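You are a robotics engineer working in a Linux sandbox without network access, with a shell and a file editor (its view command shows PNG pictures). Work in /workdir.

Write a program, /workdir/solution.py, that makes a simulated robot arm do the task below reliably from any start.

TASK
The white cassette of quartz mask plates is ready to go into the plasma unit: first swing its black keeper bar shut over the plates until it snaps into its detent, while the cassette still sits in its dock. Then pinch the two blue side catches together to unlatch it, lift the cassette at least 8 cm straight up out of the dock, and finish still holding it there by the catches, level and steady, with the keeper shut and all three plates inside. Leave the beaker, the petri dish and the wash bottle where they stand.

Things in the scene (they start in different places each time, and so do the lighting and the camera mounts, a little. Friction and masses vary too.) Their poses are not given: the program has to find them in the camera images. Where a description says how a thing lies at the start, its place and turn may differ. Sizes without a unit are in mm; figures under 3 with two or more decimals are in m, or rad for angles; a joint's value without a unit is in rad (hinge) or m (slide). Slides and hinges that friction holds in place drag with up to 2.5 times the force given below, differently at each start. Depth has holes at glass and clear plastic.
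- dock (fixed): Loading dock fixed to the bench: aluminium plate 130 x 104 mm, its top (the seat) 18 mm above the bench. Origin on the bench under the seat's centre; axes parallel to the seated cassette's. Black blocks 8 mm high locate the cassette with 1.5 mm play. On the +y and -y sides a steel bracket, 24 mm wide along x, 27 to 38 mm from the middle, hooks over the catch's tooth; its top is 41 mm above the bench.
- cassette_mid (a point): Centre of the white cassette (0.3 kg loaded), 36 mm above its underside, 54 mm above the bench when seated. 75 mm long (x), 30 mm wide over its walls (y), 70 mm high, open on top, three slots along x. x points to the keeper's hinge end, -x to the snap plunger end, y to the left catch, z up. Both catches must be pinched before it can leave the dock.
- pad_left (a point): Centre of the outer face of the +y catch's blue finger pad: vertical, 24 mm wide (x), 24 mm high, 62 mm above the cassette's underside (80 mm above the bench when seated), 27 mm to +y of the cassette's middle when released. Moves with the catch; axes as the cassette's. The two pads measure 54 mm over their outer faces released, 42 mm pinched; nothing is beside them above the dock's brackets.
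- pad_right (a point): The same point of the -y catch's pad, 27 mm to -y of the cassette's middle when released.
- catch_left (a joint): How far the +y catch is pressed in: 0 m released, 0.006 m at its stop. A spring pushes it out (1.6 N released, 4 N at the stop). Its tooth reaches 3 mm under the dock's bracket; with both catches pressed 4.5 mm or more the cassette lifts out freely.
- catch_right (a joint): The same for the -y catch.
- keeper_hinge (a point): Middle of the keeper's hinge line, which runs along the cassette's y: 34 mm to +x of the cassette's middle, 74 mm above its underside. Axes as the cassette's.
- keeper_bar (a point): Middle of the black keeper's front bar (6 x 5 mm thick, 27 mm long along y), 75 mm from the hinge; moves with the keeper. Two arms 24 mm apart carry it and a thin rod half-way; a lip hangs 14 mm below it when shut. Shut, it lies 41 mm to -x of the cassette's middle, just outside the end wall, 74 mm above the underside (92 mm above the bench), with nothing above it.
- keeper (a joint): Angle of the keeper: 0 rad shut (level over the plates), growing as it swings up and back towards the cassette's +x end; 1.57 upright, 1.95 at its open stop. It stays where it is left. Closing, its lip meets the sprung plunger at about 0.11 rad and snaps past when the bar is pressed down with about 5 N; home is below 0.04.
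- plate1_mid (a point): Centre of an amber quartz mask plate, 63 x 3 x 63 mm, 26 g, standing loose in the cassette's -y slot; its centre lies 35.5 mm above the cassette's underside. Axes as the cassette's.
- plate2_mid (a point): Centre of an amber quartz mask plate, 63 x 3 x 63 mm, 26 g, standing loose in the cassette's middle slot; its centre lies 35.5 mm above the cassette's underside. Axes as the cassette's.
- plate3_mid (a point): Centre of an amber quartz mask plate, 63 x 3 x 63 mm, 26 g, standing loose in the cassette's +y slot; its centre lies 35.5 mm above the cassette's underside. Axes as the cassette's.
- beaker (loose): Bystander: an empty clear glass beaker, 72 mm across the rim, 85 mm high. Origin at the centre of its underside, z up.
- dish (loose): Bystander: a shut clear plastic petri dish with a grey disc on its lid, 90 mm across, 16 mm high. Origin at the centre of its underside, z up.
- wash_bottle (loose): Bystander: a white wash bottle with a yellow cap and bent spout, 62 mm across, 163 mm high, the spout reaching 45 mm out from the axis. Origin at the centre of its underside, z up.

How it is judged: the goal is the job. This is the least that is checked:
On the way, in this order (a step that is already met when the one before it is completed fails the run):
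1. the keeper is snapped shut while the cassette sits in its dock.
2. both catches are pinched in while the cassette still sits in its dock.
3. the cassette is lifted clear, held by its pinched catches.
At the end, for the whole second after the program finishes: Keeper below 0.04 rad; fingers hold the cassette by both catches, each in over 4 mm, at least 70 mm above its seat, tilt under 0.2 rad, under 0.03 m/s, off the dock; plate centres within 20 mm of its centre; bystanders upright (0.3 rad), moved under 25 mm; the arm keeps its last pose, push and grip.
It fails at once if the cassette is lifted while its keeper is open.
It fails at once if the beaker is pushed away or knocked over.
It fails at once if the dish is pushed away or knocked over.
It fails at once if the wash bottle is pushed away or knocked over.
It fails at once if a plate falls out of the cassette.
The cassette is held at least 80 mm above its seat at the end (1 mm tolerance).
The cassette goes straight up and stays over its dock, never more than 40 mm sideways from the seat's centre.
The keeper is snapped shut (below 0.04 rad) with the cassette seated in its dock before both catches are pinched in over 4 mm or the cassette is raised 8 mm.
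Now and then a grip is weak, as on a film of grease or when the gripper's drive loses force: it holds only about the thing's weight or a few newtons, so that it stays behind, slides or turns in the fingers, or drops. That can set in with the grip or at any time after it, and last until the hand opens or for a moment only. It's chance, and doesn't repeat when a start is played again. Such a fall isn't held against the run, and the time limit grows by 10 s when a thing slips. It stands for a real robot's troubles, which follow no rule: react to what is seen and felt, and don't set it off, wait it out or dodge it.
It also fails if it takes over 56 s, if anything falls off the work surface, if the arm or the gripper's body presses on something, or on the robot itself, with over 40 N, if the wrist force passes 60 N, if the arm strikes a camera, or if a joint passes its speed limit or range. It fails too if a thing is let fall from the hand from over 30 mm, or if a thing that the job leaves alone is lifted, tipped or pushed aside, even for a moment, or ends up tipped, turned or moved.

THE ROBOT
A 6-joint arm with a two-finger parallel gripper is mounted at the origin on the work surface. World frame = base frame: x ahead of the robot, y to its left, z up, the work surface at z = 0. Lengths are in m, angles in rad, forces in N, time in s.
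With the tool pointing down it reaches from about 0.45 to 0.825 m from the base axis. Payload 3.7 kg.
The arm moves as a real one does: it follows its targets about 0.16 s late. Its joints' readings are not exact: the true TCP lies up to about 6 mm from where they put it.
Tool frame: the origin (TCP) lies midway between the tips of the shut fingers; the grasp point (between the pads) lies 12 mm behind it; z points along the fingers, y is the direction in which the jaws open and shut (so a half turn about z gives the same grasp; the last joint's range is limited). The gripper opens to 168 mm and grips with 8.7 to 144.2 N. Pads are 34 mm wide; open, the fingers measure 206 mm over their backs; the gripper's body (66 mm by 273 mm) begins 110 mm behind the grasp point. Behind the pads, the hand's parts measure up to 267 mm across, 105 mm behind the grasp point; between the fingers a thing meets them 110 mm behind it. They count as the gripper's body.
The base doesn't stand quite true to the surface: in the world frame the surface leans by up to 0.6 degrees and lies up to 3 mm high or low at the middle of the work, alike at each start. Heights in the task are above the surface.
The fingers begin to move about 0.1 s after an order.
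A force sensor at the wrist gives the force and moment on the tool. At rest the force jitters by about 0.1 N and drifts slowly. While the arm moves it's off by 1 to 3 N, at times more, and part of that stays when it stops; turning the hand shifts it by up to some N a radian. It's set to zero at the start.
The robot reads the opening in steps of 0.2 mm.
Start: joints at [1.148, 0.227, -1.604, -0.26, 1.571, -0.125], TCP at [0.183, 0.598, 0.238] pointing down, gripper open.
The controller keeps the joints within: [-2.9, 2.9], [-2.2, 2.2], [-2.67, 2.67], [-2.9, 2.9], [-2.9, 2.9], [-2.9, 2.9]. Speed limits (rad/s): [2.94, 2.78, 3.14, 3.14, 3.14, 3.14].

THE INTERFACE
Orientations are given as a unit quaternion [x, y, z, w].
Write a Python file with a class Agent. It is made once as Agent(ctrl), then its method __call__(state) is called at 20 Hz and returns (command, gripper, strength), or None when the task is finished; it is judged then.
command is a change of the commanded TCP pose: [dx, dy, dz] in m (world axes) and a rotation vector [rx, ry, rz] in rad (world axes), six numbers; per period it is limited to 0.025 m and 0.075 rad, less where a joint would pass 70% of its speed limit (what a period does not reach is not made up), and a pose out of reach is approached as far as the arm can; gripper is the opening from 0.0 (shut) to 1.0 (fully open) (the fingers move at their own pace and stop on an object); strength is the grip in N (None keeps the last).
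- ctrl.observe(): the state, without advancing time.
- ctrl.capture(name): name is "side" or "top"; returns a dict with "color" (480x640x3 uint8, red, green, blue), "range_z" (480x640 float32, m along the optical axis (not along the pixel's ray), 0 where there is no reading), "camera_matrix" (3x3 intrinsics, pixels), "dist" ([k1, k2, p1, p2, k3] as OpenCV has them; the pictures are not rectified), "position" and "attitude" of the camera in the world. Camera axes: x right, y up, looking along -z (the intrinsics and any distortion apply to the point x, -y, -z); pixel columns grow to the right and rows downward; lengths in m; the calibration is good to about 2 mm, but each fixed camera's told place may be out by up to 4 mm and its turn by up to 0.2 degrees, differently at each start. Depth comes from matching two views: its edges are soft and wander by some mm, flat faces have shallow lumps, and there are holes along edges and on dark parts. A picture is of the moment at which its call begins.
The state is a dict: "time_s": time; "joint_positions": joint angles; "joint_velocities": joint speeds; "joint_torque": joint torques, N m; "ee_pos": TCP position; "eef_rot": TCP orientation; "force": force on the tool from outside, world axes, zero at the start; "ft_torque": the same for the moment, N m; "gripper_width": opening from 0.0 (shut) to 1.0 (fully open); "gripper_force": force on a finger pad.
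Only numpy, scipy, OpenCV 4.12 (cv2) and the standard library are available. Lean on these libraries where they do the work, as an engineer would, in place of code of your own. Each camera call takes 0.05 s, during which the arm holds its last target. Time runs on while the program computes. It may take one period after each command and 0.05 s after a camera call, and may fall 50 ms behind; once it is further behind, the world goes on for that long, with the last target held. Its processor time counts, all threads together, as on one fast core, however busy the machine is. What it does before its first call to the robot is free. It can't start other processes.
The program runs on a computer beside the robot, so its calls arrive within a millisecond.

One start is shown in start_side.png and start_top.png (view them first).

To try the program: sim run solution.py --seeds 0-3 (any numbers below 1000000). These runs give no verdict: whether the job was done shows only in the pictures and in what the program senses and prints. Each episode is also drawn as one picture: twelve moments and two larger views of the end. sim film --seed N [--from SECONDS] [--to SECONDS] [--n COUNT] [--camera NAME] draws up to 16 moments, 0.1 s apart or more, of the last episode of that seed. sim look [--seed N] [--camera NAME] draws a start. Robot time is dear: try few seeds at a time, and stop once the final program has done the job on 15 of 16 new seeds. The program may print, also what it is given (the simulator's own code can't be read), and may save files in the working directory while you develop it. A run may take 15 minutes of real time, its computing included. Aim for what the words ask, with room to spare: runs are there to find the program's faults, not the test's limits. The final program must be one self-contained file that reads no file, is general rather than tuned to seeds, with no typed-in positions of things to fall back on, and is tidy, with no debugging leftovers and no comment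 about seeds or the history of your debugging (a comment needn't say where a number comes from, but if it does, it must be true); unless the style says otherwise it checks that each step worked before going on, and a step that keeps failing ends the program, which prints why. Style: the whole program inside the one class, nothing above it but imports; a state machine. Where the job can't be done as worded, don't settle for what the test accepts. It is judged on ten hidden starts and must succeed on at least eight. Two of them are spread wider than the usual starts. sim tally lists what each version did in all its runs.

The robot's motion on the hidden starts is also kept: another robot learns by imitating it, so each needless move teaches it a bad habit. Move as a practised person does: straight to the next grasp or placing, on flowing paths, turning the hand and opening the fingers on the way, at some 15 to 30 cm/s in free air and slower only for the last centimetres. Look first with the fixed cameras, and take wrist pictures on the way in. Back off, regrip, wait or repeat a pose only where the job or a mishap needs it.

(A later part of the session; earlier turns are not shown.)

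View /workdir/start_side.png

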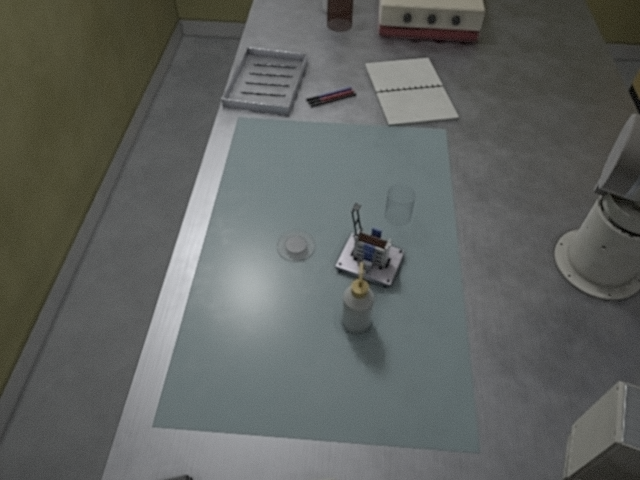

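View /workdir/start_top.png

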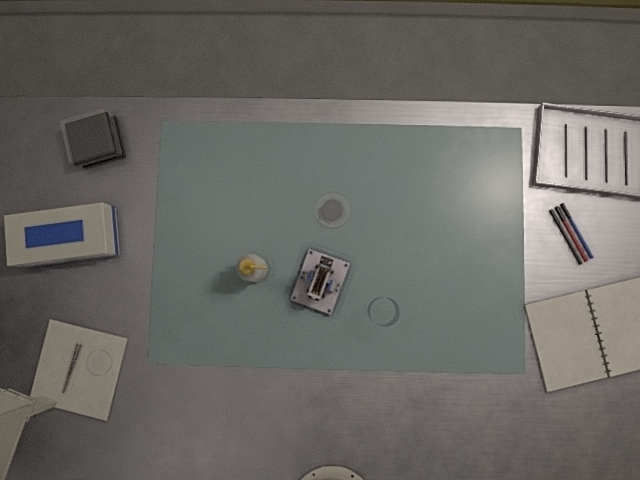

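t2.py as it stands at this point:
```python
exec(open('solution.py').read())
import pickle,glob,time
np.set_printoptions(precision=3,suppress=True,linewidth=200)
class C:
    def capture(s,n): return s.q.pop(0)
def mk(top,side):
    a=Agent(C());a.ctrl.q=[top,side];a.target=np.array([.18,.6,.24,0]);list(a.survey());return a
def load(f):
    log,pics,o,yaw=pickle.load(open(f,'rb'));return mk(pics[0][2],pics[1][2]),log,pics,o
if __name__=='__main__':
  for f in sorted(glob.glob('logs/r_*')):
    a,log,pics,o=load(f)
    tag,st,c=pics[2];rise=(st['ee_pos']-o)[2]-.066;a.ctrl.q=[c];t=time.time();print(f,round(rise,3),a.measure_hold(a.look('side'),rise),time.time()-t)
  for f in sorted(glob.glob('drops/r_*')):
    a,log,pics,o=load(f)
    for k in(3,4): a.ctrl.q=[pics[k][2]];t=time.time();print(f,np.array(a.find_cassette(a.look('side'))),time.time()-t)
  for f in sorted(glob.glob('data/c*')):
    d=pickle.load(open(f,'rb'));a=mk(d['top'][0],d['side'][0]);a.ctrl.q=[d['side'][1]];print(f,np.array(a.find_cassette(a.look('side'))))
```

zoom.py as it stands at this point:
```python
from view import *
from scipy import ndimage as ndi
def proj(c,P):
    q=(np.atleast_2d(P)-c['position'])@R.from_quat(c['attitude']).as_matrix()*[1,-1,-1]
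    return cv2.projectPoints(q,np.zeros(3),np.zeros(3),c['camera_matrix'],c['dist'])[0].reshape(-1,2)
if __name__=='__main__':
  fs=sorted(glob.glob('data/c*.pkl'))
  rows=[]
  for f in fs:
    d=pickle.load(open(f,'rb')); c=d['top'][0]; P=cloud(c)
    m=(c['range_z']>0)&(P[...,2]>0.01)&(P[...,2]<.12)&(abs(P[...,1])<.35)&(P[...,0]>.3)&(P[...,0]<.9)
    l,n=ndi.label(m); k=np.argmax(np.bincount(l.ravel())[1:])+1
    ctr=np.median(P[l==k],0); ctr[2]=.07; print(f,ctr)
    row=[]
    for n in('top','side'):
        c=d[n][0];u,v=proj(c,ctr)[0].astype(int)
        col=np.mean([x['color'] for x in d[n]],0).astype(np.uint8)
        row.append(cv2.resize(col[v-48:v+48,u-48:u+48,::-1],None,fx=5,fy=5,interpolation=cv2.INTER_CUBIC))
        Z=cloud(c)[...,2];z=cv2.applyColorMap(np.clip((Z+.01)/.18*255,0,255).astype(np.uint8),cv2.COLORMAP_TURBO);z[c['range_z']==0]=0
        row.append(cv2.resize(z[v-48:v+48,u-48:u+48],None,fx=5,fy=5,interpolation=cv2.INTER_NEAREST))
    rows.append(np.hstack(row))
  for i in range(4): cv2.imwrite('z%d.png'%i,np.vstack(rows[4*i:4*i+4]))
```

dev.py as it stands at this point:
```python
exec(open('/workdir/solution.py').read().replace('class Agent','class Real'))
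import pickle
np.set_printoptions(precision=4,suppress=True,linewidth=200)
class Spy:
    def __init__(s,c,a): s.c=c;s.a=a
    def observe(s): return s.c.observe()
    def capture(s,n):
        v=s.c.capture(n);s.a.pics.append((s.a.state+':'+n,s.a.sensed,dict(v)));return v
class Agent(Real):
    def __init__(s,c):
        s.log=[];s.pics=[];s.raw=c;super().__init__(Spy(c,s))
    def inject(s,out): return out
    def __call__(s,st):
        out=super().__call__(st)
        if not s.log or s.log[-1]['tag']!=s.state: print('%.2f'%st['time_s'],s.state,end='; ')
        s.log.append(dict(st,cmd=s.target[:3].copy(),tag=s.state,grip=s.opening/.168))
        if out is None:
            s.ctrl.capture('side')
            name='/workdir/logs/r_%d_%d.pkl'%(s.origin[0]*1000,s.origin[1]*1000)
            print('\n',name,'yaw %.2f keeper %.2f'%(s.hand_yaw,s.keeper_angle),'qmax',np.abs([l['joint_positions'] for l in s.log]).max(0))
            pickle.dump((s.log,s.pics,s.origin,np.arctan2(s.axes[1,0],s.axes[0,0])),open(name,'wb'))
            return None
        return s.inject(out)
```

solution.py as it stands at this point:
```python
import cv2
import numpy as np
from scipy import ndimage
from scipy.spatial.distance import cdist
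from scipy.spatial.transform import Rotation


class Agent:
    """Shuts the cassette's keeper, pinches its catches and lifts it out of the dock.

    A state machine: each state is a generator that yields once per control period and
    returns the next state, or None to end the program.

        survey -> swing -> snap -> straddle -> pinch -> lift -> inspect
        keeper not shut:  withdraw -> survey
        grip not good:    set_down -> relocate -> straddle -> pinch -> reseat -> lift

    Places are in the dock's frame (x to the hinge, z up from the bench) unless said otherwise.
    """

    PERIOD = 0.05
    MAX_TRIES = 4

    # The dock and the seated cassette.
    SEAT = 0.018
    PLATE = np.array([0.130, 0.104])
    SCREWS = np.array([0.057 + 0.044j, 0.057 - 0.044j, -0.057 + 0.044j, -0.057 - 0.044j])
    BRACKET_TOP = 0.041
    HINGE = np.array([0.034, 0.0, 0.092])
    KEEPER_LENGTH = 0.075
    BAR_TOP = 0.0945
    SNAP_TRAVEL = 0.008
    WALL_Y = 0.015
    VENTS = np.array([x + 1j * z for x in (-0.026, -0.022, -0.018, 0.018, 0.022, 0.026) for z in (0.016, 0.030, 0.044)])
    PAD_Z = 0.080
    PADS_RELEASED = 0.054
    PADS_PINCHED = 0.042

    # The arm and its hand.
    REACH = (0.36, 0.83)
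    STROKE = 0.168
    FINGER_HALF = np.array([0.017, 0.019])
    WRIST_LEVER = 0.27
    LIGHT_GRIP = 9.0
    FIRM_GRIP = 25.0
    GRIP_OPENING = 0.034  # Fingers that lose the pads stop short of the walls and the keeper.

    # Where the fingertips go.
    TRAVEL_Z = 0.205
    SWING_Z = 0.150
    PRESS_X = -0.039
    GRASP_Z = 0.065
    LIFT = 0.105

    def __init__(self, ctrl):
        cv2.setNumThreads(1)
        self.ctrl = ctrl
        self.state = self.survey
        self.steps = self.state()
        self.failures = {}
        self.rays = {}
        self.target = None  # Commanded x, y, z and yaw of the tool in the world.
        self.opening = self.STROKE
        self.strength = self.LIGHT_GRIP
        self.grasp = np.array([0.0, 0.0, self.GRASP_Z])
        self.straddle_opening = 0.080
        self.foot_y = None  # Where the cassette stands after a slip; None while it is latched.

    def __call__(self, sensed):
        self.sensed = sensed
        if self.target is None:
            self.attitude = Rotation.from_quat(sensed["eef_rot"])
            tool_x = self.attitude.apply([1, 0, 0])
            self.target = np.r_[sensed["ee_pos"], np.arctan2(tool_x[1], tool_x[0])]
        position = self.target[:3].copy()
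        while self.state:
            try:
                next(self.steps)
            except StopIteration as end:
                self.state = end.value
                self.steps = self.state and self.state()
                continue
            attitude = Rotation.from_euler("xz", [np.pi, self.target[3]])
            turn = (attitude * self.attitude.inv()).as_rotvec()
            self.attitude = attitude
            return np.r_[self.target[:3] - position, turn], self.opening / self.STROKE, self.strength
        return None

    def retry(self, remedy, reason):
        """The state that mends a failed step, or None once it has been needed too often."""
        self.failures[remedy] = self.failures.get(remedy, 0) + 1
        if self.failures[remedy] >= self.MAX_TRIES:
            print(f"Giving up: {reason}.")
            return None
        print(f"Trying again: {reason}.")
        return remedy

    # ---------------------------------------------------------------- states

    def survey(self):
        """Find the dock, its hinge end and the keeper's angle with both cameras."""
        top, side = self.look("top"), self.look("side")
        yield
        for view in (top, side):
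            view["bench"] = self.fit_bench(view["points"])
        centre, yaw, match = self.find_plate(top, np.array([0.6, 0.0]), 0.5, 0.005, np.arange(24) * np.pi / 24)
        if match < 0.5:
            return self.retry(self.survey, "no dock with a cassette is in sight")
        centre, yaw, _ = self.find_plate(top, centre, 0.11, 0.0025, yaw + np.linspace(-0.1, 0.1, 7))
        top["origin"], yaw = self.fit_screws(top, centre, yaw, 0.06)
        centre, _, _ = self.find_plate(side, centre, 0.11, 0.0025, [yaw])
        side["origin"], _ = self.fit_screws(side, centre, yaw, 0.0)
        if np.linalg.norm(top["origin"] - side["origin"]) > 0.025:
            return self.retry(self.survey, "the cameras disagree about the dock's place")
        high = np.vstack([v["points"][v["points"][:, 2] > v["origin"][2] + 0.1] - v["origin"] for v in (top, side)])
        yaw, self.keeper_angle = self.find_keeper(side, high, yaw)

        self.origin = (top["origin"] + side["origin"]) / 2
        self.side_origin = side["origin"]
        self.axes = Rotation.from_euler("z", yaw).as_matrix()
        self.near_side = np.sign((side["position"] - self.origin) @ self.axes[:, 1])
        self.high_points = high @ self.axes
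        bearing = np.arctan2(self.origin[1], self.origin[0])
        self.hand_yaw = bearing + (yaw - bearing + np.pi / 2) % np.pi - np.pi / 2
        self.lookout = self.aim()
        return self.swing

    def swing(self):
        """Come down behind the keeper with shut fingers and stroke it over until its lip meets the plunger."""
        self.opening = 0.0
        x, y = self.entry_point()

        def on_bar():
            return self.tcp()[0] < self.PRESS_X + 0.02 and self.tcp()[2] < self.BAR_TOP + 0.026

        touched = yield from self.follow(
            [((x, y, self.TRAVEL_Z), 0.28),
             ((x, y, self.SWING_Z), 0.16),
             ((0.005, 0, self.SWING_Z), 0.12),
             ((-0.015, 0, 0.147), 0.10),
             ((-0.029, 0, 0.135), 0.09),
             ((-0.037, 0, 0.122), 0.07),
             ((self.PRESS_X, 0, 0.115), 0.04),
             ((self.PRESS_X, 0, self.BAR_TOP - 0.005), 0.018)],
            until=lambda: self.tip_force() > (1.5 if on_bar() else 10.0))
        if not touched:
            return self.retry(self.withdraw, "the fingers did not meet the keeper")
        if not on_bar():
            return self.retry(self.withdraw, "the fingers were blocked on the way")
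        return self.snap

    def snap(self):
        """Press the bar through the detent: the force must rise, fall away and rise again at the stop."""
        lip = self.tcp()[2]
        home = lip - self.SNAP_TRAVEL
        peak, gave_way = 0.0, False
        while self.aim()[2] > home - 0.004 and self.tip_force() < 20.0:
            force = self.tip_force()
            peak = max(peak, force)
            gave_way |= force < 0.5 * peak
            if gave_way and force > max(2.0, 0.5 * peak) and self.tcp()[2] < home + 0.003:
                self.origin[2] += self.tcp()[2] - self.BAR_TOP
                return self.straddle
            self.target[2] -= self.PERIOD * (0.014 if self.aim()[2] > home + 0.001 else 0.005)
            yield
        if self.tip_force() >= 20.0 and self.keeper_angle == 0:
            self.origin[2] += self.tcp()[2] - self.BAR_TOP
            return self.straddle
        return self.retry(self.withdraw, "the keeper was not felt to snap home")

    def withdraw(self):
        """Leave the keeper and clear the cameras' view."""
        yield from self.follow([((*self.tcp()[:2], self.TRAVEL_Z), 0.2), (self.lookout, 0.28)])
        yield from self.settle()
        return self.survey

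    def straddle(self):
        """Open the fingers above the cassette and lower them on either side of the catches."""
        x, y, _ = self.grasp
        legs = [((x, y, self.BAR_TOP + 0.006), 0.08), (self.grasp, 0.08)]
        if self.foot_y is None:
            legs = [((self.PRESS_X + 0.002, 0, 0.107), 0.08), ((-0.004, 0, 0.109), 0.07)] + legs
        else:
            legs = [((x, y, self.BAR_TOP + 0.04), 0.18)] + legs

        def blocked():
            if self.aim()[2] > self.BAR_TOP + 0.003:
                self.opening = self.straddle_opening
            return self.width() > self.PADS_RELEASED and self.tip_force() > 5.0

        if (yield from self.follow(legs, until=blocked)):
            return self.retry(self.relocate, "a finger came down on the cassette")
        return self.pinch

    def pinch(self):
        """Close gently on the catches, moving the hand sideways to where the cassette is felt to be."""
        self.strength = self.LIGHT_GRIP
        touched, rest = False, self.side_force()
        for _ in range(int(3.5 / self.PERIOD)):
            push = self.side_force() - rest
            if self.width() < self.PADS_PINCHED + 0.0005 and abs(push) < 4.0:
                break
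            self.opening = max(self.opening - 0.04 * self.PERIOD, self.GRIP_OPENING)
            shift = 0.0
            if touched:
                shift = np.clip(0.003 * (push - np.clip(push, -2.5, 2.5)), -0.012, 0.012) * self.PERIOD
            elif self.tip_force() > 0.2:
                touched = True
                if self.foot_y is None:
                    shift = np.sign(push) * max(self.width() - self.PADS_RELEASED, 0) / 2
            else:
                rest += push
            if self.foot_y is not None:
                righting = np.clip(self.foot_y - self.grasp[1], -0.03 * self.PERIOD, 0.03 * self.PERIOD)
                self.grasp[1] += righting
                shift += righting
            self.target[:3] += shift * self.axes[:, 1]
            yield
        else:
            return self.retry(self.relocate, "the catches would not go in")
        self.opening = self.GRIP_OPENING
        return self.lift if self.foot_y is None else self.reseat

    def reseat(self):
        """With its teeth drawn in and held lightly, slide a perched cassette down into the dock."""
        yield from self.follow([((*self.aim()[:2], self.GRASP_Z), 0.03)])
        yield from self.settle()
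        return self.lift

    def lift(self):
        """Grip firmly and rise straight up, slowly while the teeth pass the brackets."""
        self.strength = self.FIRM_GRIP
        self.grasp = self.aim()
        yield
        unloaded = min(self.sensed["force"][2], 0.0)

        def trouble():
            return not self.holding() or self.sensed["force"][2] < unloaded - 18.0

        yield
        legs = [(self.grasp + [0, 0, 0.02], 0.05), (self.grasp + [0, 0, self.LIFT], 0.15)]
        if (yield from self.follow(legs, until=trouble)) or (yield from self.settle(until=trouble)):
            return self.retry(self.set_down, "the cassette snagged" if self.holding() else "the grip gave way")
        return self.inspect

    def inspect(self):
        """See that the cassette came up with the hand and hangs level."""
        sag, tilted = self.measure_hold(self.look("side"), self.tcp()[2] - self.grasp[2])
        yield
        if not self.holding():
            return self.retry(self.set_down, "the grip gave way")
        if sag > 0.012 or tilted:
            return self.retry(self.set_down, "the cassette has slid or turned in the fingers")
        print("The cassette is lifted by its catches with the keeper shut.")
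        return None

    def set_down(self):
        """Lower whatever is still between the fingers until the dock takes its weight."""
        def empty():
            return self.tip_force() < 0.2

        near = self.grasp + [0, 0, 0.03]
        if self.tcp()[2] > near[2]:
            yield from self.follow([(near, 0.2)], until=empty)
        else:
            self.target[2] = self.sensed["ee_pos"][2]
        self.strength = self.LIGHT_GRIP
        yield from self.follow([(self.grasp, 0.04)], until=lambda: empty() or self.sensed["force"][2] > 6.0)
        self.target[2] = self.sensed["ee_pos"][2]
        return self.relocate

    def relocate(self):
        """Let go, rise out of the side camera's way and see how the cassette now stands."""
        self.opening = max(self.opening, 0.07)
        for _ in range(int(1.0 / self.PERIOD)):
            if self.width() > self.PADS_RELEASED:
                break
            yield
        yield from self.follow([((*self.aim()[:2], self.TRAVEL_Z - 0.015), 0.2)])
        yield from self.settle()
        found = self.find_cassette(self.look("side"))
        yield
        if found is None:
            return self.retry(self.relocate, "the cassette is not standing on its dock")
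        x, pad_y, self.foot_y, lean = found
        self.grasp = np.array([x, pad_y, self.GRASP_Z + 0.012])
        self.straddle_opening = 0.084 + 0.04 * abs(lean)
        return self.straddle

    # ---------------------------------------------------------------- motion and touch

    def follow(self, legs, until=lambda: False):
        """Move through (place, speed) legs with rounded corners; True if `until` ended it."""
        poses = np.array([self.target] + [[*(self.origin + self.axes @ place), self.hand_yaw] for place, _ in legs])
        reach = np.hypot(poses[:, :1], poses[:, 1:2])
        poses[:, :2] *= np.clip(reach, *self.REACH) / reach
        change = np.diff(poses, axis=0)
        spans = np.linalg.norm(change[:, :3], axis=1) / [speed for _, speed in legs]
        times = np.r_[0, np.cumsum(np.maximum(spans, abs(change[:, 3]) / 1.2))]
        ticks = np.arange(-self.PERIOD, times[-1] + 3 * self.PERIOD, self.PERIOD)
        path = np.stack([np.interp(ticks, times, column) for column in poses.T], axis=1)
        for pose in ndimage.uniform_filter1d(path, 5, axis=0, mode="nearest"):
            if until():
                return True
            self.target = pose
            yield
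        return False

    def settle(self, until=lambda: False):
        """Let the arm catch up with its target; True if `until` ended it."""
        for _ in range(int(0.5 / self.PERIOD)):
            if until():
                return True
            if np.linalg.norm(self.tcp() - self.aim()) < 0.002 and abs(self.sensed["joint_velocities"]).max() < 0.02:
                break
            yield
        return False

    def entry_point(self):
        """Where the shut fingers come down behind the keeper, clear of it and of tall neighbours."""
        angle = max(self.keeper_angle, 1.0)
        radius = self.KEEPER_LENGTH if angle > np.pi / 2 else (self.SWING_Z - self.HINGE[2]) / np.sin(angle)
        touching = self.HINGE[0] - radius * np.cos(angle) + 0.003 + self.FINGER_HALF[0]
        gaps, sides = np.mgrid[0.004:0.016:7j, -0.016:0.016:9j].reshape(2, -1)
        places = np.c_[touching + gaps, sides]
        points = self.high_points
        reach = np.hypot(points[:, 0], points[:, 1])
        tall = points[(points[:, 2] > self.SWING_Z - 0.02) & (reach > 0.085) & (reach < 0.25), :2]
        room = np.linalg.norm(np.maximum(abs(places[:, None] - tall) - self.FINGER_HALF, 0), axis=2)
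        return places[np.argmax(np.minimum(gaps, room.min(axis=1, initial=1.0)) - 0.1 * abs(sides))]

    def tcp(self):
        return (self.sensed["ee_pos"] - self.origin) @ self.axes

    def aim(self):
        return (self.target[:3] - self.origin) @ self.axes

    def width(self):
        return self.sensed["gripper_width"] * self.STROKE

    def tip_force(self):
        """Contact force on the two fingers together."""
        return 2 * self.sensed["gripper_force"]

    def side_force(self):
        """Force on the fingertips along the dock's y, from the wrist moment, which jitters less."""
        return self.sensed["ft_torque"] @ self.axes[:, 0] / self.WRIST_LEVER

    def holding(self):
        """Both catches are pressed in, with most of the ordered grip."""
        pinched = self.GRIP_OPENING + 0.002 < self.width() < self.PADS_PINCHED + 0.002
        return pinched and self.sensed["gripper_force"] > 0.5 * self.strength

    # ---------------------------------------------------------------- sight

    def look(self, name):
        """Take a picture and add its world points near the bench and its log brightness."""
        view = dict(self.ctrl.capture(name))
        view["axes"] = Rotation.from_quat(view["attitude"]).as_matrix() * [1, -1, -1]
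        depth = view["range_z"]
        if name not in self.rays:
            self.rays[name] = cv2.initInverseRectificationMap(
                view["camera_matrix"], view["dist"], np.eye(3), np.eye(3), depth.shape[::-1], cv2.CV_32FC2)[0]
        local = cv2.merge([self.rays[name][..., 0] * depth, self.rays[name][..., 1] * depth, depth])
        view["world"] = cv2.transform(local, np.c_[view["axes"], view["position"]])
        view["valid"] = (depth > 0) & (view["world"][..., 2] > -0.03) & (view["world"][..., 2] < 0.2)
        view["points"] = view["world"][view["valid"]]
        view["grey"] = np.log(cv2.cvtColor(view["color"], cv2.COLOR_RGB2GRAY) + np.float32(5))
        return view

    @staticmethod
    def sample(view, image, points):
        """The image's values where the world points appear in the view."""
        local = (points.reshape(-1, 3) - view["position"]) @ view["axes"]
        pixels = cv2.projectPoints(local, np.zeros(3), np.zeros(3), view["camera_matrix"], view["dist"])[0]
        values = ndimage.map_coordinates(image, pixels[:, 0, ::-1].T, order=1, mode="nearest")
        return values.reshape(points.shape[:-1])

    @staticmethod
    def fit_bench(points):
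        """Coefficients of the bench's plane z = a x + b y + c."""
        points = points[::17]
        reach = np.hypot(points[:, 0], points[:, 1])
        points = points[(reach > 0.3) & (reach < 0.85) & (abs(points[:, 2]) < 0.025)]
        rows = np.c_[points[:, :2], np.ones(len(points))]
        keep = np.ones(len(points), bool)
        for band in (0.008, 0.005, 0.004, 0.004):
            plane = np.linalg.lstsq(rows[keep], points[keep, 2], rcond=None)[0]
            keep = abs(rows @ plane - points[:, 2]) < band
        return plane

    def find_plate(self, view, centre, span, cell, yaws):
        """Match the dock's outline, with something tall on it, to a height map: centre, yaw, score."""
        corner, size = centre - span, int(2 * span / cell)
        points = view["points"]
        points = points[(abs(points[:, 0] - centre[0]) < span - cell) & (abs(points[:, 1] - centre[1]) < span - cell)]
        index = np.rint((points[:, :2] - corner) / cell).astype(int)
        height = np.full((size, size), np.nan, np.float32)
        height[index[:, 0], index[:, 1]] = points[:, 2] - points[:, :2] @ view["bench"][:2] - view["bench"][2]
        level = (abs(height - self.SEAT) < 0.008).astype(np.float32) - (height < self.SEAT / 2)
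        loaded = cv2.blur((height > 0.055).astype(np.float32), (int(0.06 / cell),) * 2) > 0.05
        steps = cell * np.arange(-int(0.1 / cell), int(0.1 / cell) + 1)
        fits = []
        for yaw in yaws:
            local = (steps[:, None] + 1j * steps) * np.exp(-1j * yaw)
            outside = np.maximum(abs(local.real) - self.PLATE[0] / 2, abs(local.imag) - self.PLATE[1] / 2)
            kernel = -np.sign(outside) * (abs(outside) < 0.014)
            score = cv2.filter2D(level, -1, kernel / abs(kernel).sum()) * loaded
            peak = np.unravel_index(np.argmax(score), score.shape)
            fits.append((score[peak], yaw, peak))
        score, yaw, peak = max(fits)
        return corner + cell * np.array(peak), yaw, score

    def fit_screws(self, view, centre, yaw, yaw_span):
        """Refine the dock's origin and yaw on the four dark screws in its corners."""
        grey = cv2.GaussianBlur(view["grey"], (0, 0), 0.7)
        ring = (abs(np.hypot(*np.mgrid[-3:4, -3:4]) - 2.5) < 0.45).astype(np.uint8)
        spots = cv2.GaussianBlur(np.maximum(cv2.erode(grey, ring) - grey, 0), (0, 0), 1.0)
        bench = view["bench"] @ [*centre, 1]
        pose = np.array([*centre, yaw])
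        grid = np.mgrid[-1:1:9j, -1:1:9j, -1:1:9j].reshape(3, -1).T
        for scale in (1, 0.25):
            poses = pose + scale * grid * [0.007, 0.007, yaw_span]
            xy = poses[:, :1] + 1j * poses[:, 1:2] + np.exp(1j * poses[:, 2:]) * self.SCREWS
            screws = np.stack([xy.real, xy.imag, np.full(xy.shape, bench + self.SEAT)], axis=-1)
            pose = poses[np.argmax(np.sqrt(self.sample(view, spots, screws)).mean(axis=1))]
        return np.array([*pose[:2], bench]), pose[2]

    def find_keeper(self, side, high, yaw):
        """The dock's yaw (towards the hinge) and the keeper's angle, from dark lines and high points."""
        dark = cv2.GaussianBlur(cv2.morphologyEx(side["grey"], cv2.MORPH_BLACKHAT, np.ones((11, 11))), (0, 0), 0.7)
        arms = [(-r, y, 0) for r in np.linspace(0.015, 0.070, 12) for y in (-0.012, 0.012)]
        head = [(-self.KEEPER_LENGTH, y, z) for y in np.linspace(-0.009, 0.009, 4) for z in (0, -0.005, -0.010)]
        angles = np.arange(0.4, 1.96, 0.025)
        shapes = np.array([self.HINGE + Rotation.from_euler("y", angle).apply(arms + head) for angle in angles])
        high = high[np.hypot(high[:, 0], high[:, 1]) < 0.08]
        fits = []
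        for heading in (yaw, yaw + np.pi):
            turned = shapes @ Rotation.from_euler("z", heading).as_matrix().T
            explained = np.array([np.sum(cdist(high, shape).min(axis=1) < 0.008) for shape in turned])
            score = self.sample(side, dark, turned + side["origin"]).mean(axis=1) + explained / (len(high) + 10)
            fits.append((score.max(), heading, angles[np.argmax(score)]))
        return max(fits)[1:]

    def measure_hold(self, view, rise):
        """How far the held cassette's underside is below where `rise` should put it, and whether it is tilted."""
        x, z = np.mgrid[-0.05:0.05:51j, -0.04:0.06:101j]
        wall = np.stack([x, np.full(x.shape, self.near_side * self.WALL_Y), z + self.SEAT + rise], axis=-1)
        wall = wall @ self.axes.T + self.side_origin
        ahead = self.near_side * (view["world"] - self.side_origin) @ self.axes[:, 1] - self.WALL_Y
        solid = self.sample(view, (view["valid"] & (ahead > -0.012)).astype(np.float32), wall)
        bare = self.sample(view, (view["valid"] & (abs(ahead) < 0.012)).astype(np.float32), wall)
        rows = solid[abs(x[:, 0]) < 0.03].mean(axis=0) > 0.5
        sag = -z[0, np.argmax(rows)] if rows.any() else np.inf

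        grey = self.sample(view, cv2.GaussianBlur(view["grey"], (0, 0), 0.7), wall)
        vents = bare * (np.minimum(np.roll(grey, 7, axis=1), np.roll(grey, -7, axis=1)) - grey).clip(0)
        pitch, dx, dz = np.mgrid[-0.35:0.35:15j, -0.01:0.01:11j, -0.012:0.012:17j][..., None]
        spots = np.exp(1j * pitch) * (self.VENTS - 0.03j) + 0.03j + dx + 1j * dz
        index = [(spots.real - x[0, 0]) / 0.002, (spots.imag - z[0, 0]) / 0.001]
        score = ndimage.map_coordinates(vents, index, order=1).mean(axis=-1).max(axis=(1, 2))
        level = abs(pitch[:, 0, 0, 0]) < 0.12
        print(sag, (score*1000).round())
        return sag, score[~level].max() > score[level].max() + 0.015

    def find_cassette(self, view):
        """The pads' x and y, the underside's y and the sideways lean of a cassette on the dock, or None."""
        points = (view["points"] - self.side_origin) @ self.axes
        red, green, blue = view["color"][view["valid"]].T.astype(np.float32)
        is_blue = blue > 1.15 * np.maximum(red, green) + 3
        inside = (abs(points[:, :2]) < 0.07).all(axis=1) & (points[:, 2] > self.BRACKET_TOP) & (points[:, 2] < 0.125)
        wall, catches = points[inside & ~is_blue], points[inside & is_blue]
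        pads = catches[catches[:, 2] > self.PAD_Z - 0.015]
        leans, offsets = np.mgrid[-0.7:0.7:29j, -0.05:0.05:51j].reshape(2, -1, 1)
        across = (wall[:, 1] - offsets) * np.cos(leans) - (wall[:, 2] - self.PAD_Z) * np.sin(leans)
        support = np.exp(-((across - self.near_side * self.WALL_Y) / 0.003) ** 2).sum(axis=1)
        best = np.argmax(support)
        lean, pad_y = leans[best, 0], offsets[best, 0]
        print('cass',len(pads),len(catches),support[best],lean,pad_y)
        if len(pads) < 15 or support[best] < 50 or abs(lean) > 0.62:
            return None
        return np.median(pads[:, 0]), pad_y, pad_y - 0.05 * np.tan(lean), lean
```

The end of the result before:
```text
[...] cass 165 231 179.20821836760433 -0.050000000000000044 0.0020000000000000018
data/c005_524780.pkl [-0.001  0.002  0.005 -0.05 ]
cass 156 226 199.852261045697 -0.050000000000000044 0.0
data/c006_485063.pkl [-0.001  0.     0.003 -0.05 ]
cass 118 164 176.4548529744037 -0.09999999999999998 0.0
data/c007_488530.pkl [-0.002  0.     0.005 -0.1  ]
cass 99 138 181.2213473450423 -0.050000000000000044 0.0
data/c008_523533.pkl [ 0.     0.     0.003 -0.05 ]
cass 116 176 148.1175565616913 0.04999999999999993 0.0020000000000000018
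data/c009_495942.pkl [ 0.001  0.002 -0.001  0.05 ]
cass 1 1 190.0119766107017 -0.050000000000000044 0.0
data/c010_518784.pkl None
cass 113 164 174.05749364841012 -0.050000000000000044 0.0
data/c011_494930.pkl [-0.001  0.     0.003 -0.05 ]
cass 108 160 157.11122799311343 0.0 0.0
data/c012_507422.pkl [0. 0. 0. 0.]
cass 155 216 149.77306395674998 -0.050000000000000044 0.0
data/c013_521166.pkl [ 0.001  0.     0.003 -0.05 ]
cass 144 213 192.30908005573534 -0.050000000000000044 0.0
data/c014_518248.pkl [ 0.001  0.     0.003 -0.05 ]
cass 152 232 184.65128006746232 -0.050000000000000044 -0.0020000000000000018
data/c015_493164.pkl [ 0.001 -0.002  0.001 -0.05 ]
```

```bash
cd /workdir; cat > t4.py <<'E'
from t2 import *
T=[];B=[]
def plot(a,c):
    a.ctrl.q=[c];v=a.look('side');p=(v['points']-a.side_origin)@a.axes;col=v['color'][v['valid']]
    k=(abs(p[:,0])<.045)&(abs(p[:,1])<.08)&(p[:,2]<.13);im=np.zeros((400,480,3),np.uint8)
    for y in range(0,400,30): cv2.line(im,(0,390-y),(480,390-y),(40,40,40))
    for y in range(0,480,30): cv2.line(im,(y,0),(y,400),(40,40,40) if y!=240 else (0,90,0))
    for q,c_ in zip(p[k],col[k]): cv2.circle(im,(int(240+q[1]*3000),int(390-q[2]*3000)),1,tuple(int(min(255,x*1.6)) for x in c_[::-1]),-1)
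    T.append(im);blue(a,v)
def blue(a,v):
    from zoom import proj
    u,w=proj(v,a.origin+[0,0,.09])[0].astype(int)
    c=np.log(cv2.GaussianBlur(v['color'].astype(np.float32),(0,0),1)+5);b=c[...,2]-(c[...,0]+c[...,1])/2
    b=b[w-50:w+50,u-50:u+50];print(np.percentile(b,[50,90,99.5]))
    B.append(cv2.resize(cv2.applyColorMap(np.clip(b/.5*255,0,255).astype(np.uint8),cv2.COLORMAP_TURBO),(240,240)))
for f in sorted(glob.glob('drops/r_*')):
    a,log,pics,o=load(f);plot(a,pics[4][2])
d=pickle.load(open(glob.glob('data/c010*')[0],'rb'));a=mk(d['top'][0],d['side'][0]);plot(a,d['side'][1])
d=pickle.load(open(glob.glob('data/c003*')[0],'rb'));a=mk(d['top'][0],d['side'][0]);plot(a,d['side'][1])
for f in sorted(glob.glob('logs/r_*')):
    a,log,pics,o=load(f);a.ctrl.q=[pics[2][2]];blue(a,a.look('side'))
B.append(B[0]*0)
cv2.imwrite('t.png',np.vstack([np.hstack(T[:3]),np.hstack(T[3:])]+[np.hstack(B[i:i+6]) for i in(0,6,12)]))
E
python t4.py
```

View /workdir/t.png

```text
[0.055 0.07  0.453]
[0.055 0.061 0.548]
[0.057 0.066 0.547]
[0.057 0.064 0.434]
[0.041 0.048 0.147]
[0.065 0.069 0.502]
[0.03  0.045 0.054]
[0.027 0.065 0.189]
[0.03  0.059 0.243]
[0.051 0.06  0.231]
[0.027 0.068 0.288]
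[0.045 0.064 0.259]
[0.03  0.053 0.16 ]
[0.039 0.056 0.136]
[0.018 0.053 0.243]
[0.049 0.06  0.134]
[0.033 0.062 0.113]
```

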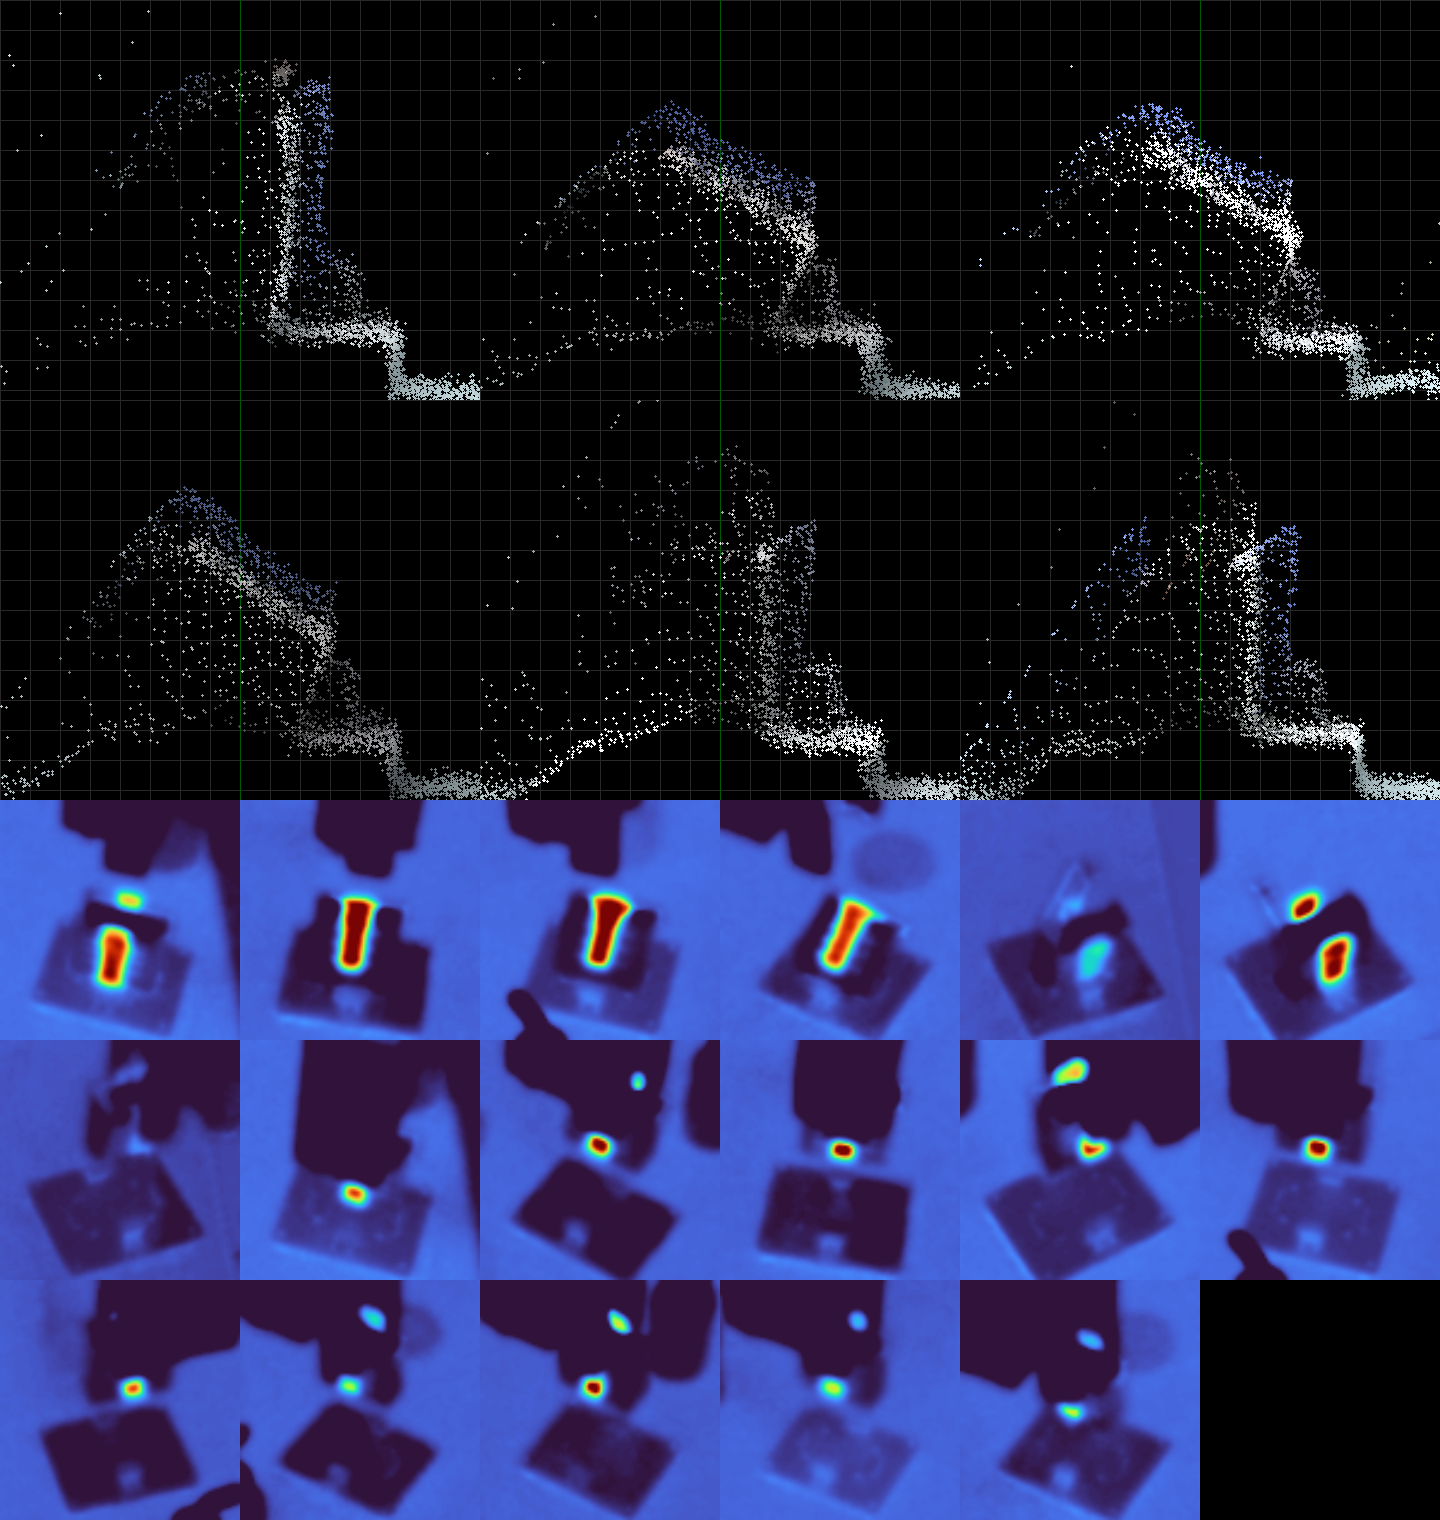

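```bash
cd /workdir; python - <<'E'
s=open('solution.py').read()
a=s.index('    def measure_hold')
s=s[:a]+'''    @staticmethod
    def blueness(view):
        red, green, blue = cv2.split(np.log(cv2.GaussianBlur(view["color"], (0, 0), 1.0) + np.float32(5)))
        return blue - (red + green) / 2

    def measure_hold(self, view, rise):
        """How far the held cassette hangs below where `rise` should put it, and its tilt about the pads."""
        x, z = np.mgrid[-0.04:0.04:41j, -0.04:0.04:81j]

        def plane(y):
            places = np.stack([x + self.pad_x, np.full(x.shape, self.near_side * y), z + self.SEAT + rise], axis=-1)
            return places @ self.axes.T + self.side_origin

        outward = self.near_side * (view["world"] - self.side_origin) @ self.axes[:, 1]
        solid = self.sample(view, (view["valid"] & (outward > 0.003)).astype(np.float32), plane(self.WALL_Y))
        rows = solid.mean(axis=0) > 0.45
        sag = -z[0, np.argmax(rows)] if rows.any() else 0.0

        blue = self.sample(view, self.blueness(view), plane(self.PADS_PINCHED / 2)) * (z < 0.025)
        if blue.max() < 0.15:
            return sag, 0.0
        foot = blue > 0.6 * blue.max()
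        return sag, np.arctan2(x[foot].mean(), self.PAD_Z - self.SEAT - z[foot].mean())

    def find_cassette(self, view):
        """The pads' x and y, the underside's y and the sideways lean of a cassette on the dock, or None."""
        points = (view["points"] - self.side_origin) @ self.axes
        inside = (abs(points[:, :2]) < 0.07).all(axis=1) & (points[:, 2] > self.BRACKET_TOP) & (points[:, 2] < 0.125)
        points, blue = points[inside], self.blueness(view)[view["valid"]][inside]
        is_blue = blue > max(0.5 * blue.max(initial=0), 0.08)
        wall, catches = points[~is_blue], points[is_blue]
        pads = catches[catches[:, 2] > self.PAD_Z - 0.015]
        leans, offsets = np.mgrid[-1.2:1.2:49j, -0.05:0.05:51j].reshape(2, -1, 1)
        across = (wall[:, 1] - offsets) * np.cos(leans) - (wall[:, 2] - self.PAD_Z) * np.sin(leans)
        support = np.exp(-((across - self.near_side * self.WALL_Y) / 0.003) ** 2).sum(axis=1)
        best = np.argmax(support)
        lean, pad_y = leans[best, 0], offsets[best, 0]
        print('cass',len(pads),len(catches),support[best],lean,pad_y)
        if len(pads) < 15 or support[best] < 50 or abs(lean) > 0.5:
            return None
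        return np.median(pads[:, 0]), pad_y, pad_y - 0.05 * np.tan(lean), lean
'''
s=s.replace('''        sag, tilted = self.measure_hold(self.look("side"), self.tcp()[2] - self.grasp[2])
''','''        sag, tilt = self.measure_hold(self.look("side"), self.tcp()[2] - self.grasp[2])
        print("hold", sag, tilt)
''').replace("sag > 0.012 or tilted","sag > 0.012 or abs(tilt) > 0.15")
s=s.replace('''        x, pad_y, self.foot_y, lean = found
        self.grasp = np.array([x, pad_y,''','''        self.pad_x, pad_y, self.foot_y, lean = found
        self.grasp = np.array([self.pad_x, pad_y,''').replace("        self.straddle_opening = 0.080\n","        self.straddle_opening = 0.080\n        self.pad_x = 0.0\n")
s='\n'.join(l for l in s.split('\n') if 'VENTS' not in l)
open('solution.py','w').write(s)
d=open('dev.py').read()
d=d.replace("s.a.state+':'+n","s.a.name()+':'+n").replace("!=s.state:","!=s.name():").replace("st['time_s'],s.state,","st['time_s'],s.name(),").replace("tag=s.state","tag=s.name()").replace("    def inject","    def name(s): return s.state.__name__ if s.state else 'done'\n    def inject")
open('dev.py','w').write(d)
E
python t2.py | grep -v "^cass"
```

```text
logs/r_425_101.pkl 0.1 (np.float64(0.0020000000000000018), 0.0) 0.1509850025177002
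logs/r_435_36.pkl 0.04 (np.float64(0.04), np.float64(-0.022095850883845032)) 0.037517547607421875
logs/r_467_-9.pkl 0.1 (np.float64(-0.0010000000000000009), np.float64(0.018118954504615713)) 0.04935026168823242
logs/r_524_49.pkl 0.1 (np.float64(-0.0030000000000000027), np.float64(-0.00426209459709131)) 0.03348112106323242
logs/r_569_195.pkl 0.1 (np.float64(0.0020000000000000018), np.float64(0.09394189199585447)) 0.040017127990722656
logs/r_572_70.pkl 0.1 (np.float64(-0.005999999999999998), np.float64(-0.028913938048613308)) 0.05459761619567871
logs/r_575_11.pkl 0.1 (np.float64(-0.0020000000000000018), np.float64(0.01845428062065923)) 0.034603118896484375
logs/r_598_-70.pkl 0.1 (np.float64(-0.005999999999999998), np.float64(-0.06601273170674744)) 0.02928638458251953
logs/r_606_-21.pkl 0.1 (np.float64(-0.0010000000000000009), np.float64(-0.04660932835895838)) 0.03526759147644043
logs/r_674_-56.pkl 0.1 (np.float64(0.0010000000000000009), np.float64(-0.0033157376603499375)) 0.030532360076904297
logs/r_688_21.pkl 0.07 (np.float64(0.0010000000000000009), np.float64(-0.0733146881032707)) 0.030591964721679688
drops/r_435_36.pkl [-0.002  0.002 -0.001  0.05 ] 0.09788656234741211
drops/r_435_36.pkl [-0.001  0.     0.003 -0.05 ] 0.1363215446472168
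drops/r_524_49.pkl None 0.14299297332763672
drops/r_524_49.pkl None 0.11645197868347168
drops/r_572_70.pkl None 0.07883286476135254
drops/r_572_70.pkl None 0.1457810401916504
drops/r_688_21.pkl None 0.08542418479919434
drops/r_688_21.pkl None 0.08189606666564941
data/c000_510823.pkl [-0.     0.002  0.002  0.   ]
data/c001_497553.pkl [-0.001  0.     0.     0.   ]
data/c002_502760.pkl [-0.001  0.     0.     0.   ]
data/c003_487859.pkl [ 0.002  0.002  0.005 -0.05 ]
data/c004_496724.pkl [-0.001 -0.002  0.003 -0.1  ]
data/c005_524780.pkl [-0.001  0.002  0.005 -0.05 ]
data/c006_485063.pkl [-0.001  0.     0.003 -0.05 ]
data/c007_488530.pkl [-0.002  0.     0.005 -0.1  ]
data/c008_523533.pkl [-0.     0.     0.003 -0.05 ]
data/c009_495942.pkl [ 0.001  0.002 -0.001  0.05 ]
data/c010_518784.pkl [ 0.003  0.     0.003 -0.05 ]
data/c011_494930.pkl [-0.001  0.     0.003 -0.05 ]
data/c012_507422.pkl [-0.  0.  0.  0.]
data/c013_521166.pkl [ 0.     0.     0.003 -0.05 ]
data/c014_518248.pkl [ 0.001  0.     0.003 -0.05 ]
data/c015_493164.pkl [ 0.    -0.002  0.001 -0.05 ]
```

```bash
cd /workdir; sed -i 's|plane(self.PADS_PINCHED / 2)|plane(self.WALL_Y + 0.002)|' solution.py; python t2.py | grep ^logs | cut -c1-110; mkdir -p old; mv logs/* old/; sim run dev.py --seeds 100-111 | grep -v drawn
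```

```text
logs/r_425_101.pkl 0.1 (np.float64(0.0020000000000000018), 0.0) 0.09219670295715332
logs/r_435_36.pkl 0.04 (np.float64(0.04), np.float64(-0.013691231710106031)) 0.03926849365234375
logs/r_467_-9.pkl 0.1 (np.float64(-0.0010000000000000009), np.float64(0.053282851559692354)) 0.032473325729370
logs/r_524_49.pkl 0.1 (np.float64(-0.0030000000000000027), np.float64(-0.0014051513000232147)) 0.0419490337371
logs/r_569_195.pkl 0.1 (np.float64(0.0020000000000000018), np.float64(0.04163020347362)) 0.03545117378234863
logs/r_572_70.pkl 0.1 (np.float64(-0.005999999999999998), np.float64(0.0003878223579075457)) 0.039292097091674
logs/r_575_11.pkl 0.1 (np.float64(-0.0020000000000000018), np.float64(-0.011378751574645813)) 0.03080010414123
logs/r_598_-70.pkl 0.1 (np.float64(-0.005999999999999998), np.float64(-0.005452508669738791)) 0.03046679496765
logs/r_606_-21.pkl 0.1 (np.float64(-0.0010000000000000009), np.float64(-0.0008440597278084377)) 0.029018878936
logs/r_674_-56.pkl 0.1 (np.float64(0.0010000000000000009), np.float64(0.035153914339024095)) 0.029794692993164
logs/r_688_21.pkl 0.07 (np.float64(0.0010000000000000009), np.float64(-0.010349948888351643)) 0.04918861389160
seed 100: ran (11.21 s, 0.16 s of it while the program computed)
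  peaks (forces smoothed over 0.04 s; joint_speed as a share of its limit): {'wrist_N': 6.15, 'joint_speed': 0.2}
  printed:
    0.00 survey; 0.21 swing; 5.01 snap; 5.66 straddle; 7.11 pinch; 8.21 lift; hold -0.0010000000000000009 0.02833690753030874
    9.76 inspect; The cassette is lifted by its catches with the keeper shut.
    9.86 done; 
     /workdir/logs/r_519_59.pkl yaw -0.55 keeper 1.18 qmax [1.1479 0.2474 2.279  0.8779 1.5709 0.5541]
seed 101: ran (12.06 s, 0.16 s of it while the program computed)
  peaks (forces smoothed over 0.04 s; joint_speed as a share of its limit): {'wrist_N': 17.24, 'joint_speed': 0.19}
  printed:
    0.00 survey; 0.21 swing; 5.76 snap; 6.51 straddle; 7.96 pinch; 9.06 lift; hold -0.005999999999999998 0.006196298200710887
    10.61 inspect; The cassette is lifted by its catches with the keeper shut.
    10.71 done; 
     /workdir/logs/r_578_-35.pkl yaw 0.11 keeper 1.78 qmax [1.1479 0.4036 2.1223 0.8179 1.5712 0.3307]
seed 102: ran (12.22 s, 0.17 s of it while the program computed)
  peaks (forces smoothed over 0.04 s; joint_speed as a share of its limit): {'wrist_N': 18.54, 'joint_speed': 0.2}
  printed:
    0.00 survey; 0.21 swing; 5.92 snap; 6.67 straddle; 8.12 pinch; 9.22 lift; hold -0.0 0.0
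    10.77 inspect; The cassette is lifted by its catches with the keeper shut.
    10.87 done; 
     /workdir/logs/r_622_-25.pkl yaw -0.24 keeper 1.48 qmax [1.1479 0.4685 1.9862 0.7589 1.5709 0.1251]
seed 103: ran (18.82 s, 0.37 s of it while the program computed)
  peaks (forces smoothed over 0.04 s; joint_speed as a share of its limit): {'wrist_N': 17.64, 'joint_speed': 0.25}
  printed:
    0.00 survey; 0.23 swing; Trying again: the fingers were blocked on the way.
    4.00 withdraw; 7.50 survey; 7.65 swing; 12.43 snap; 13.13 straddle; 14.58 pinch; 15.68 lift; hold -0.008 0.033573065132374805
    17.28 inspect; The cassette is lifted by its catches with the keeper shut.
    17.47 done; 
     /workdir/logs/r_461_-82.pkl yaw 0.43 keeper 0.53 qmax [1.1479 0.5135 2.4448 0.9118 1.5778 0.8405]
seed 104: ran (11.96 s, 0.26 s of it while the program computed)
  peaks (forces smoothed over 0.04 s; joint_speed as a share of its limit): {'wrist_N': 13.32, 'joint_speed': 0.2}
  printed:
    0.00 survey; 0.25 swing; 5.71 snap; 6.41 straddle; 7.86 pinch; 8.96 lift; hold -0.0030000000000000027 0.024572626005068977
    10.51 inspect; The cassette is lifted by its catches with the keeper shut.
    10.61 done; 
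     /workdir/logs/r_540_3.pkl yaw -0.45 keeper 1.80 qmax [1.1479 0.2901 2.2358 0.8606 1.5708 0.34  ]
seed 105: ran (11.07 s, 0.17 s of it while the program computed)
  peaks (forces smoothed over 0.04 s; joint_speed as a share of its limit): {'wrist_N': 15.83, 'joint_speed': 0.17}
  printed:
    0.00 survey; 0.21 swing; 4.97 snap; 5.53 straddle; 6.97 pinch; 8.07 lift; hold 0.0 0.0
    9.62 inspect; The cassette is lifted by its catches with the keeper shut.
    9.72 done; 
     /workdir/logs/r_557_174.pkl yaw 0.01 keeper 1.38 qmax [1.1479 0.3796 2.1025 0.8137 1.5716 0.1739]
seed 106: ran (11.53 s, 0.13 s of it while the program computed)
  peaks (forces smoothed over 0.04 s; joint_speed as a share of its limit): {'wrist_N': 17.73, 'joint_speed': 0.19}
  printed:
    0.00 survey; 0.15 swing; 5.28 snap; 5.98 straddle; 7.43 pinch; 8.53 lift; hold -0.0020000000000000018 0.010198250832746026
    10.08 inspect; The cassette is lifted by its catches with the keeper shut.
    10.18 done; 
     /workdir/logs/r_548_-13.pkl yaw -0.04 keeper 1.40 qmax [1.1479 0.2956 2.2265 0.8544 1.5711 0.1703]
seed 107: ran (11.92 s, 0.28 s of it while the program computed)
  peaks (forces smoothed over 0.04 s; joint_speed as a share of its limit): {'wrist_N': 15.64, 'joint_speed': 0.22}
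  printed:
    0.00 survey; 0.29 swing; 5.67 snap; 6.33 straddle; 7.78 pinch; 8.88 lift; hold -0.006999999999999999 0.013666575045106277
    10.47 inspect; The cassette is lifted by its catches with the keeper shut.
    10.57 done; 
     /workdir/logs/r_470_-115.pkl yaw 0.28 keeper 1.58 qmax [1.1479 0.352  2.4043 0.9055 1.5732 0.7362]
seed 108: ran (12.02 s, 0.32 s of it while the program computed)
  peaks (forces smoothed over 0.04 s; joint_speed as a share of its limit): {'wrist_N': 16.32, 'joint_speed': 0.2}
  printed:
    0.00 survey; 0.29 swing; 5.82 snap; 6.42 straddle; 7.87 pinch; 8.97 lift; hold -0.006999999999999999 0.001605392745070739
    10.57 inspect; The cassette is lifted by its catches with the keeper shut.
    10.67 done; 
     /workdir/logs/r_491_-28.pkl yaw -0.18 keeper 1.78 qmax [1.1479 0.239  2.3971 0.9027 1.5708 0.1251]
seed 109: ran (11.77 s, 0.22 s of it while the program computed)
  peaks (forces smoothed over 0.04 s; joint_speed as a share of its limit): {'wrist_N': 10.8, 'joint_speed': 0.18}
  printed:
    0.00 survey; 0.28 swing; 5.47 snap; 6.17 straddle; 7.62 pinch; 8.72 lift; hold -0.0010000000000000009 0.013825388977503229
    10.32 inspect; The cassette is lifted by its catches with the keeper shut.
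    10.42 done; 
     /workdir/logs/r_542_68.pkl yaw -0.21 keeper 1.78 qmax [1.1479 0.3114 2.2217 0.8541 1.5709 0.2052]
seed 110: ran (12.08 s, 0.18 s of it while the program computed)
  peaks (forces smoothed over 0.04 s; joint_speed as a share of its limit): {'wrist_N': 16.16, 'joint_speed': 0.19}
  printed:
    0.00 survey; 0.15 swing; 5.63 snap; 6.33 straddle; 7.78 pinch; 9.03 lift; hold -0.0049999999999999975 -0.01712747883825234
    10.63 inspect; The cassette is lifted by its catches with the keeper shut.
    10.73 done; 
     /workdir/logs/r_473_80.pkl yaw 0.00 keeper 1.88 qmax [1.1479 0.2266 2.432  0.9112 1.5747 0.1251]
seed 111: ran (12.01 s, 0.21 s of it while the program computed)
  peaks (forces smoothed over 0.04 s; joint_speed as a share of its limit): {'wrist_N': 11.81, 'joint_speed': 0.21}
  printed:
    0.00 survey; 0.15 swing; 5.86 snap; 6.46 straddle; 7.91 pinch; 9.01 lift; hold -0.0049999999999999975 -0.030117740206384976
    10.56 inspect; The cassette is lifted by its catches with the keeper shut.
    10.66 done; 
     /workdir/logs/r_572_-166.pkl yaw 0.18 keeper 1.43 qmax [1.1479 0.4036 2.1267 0.795  1.5722 0.6356]
12 run
```

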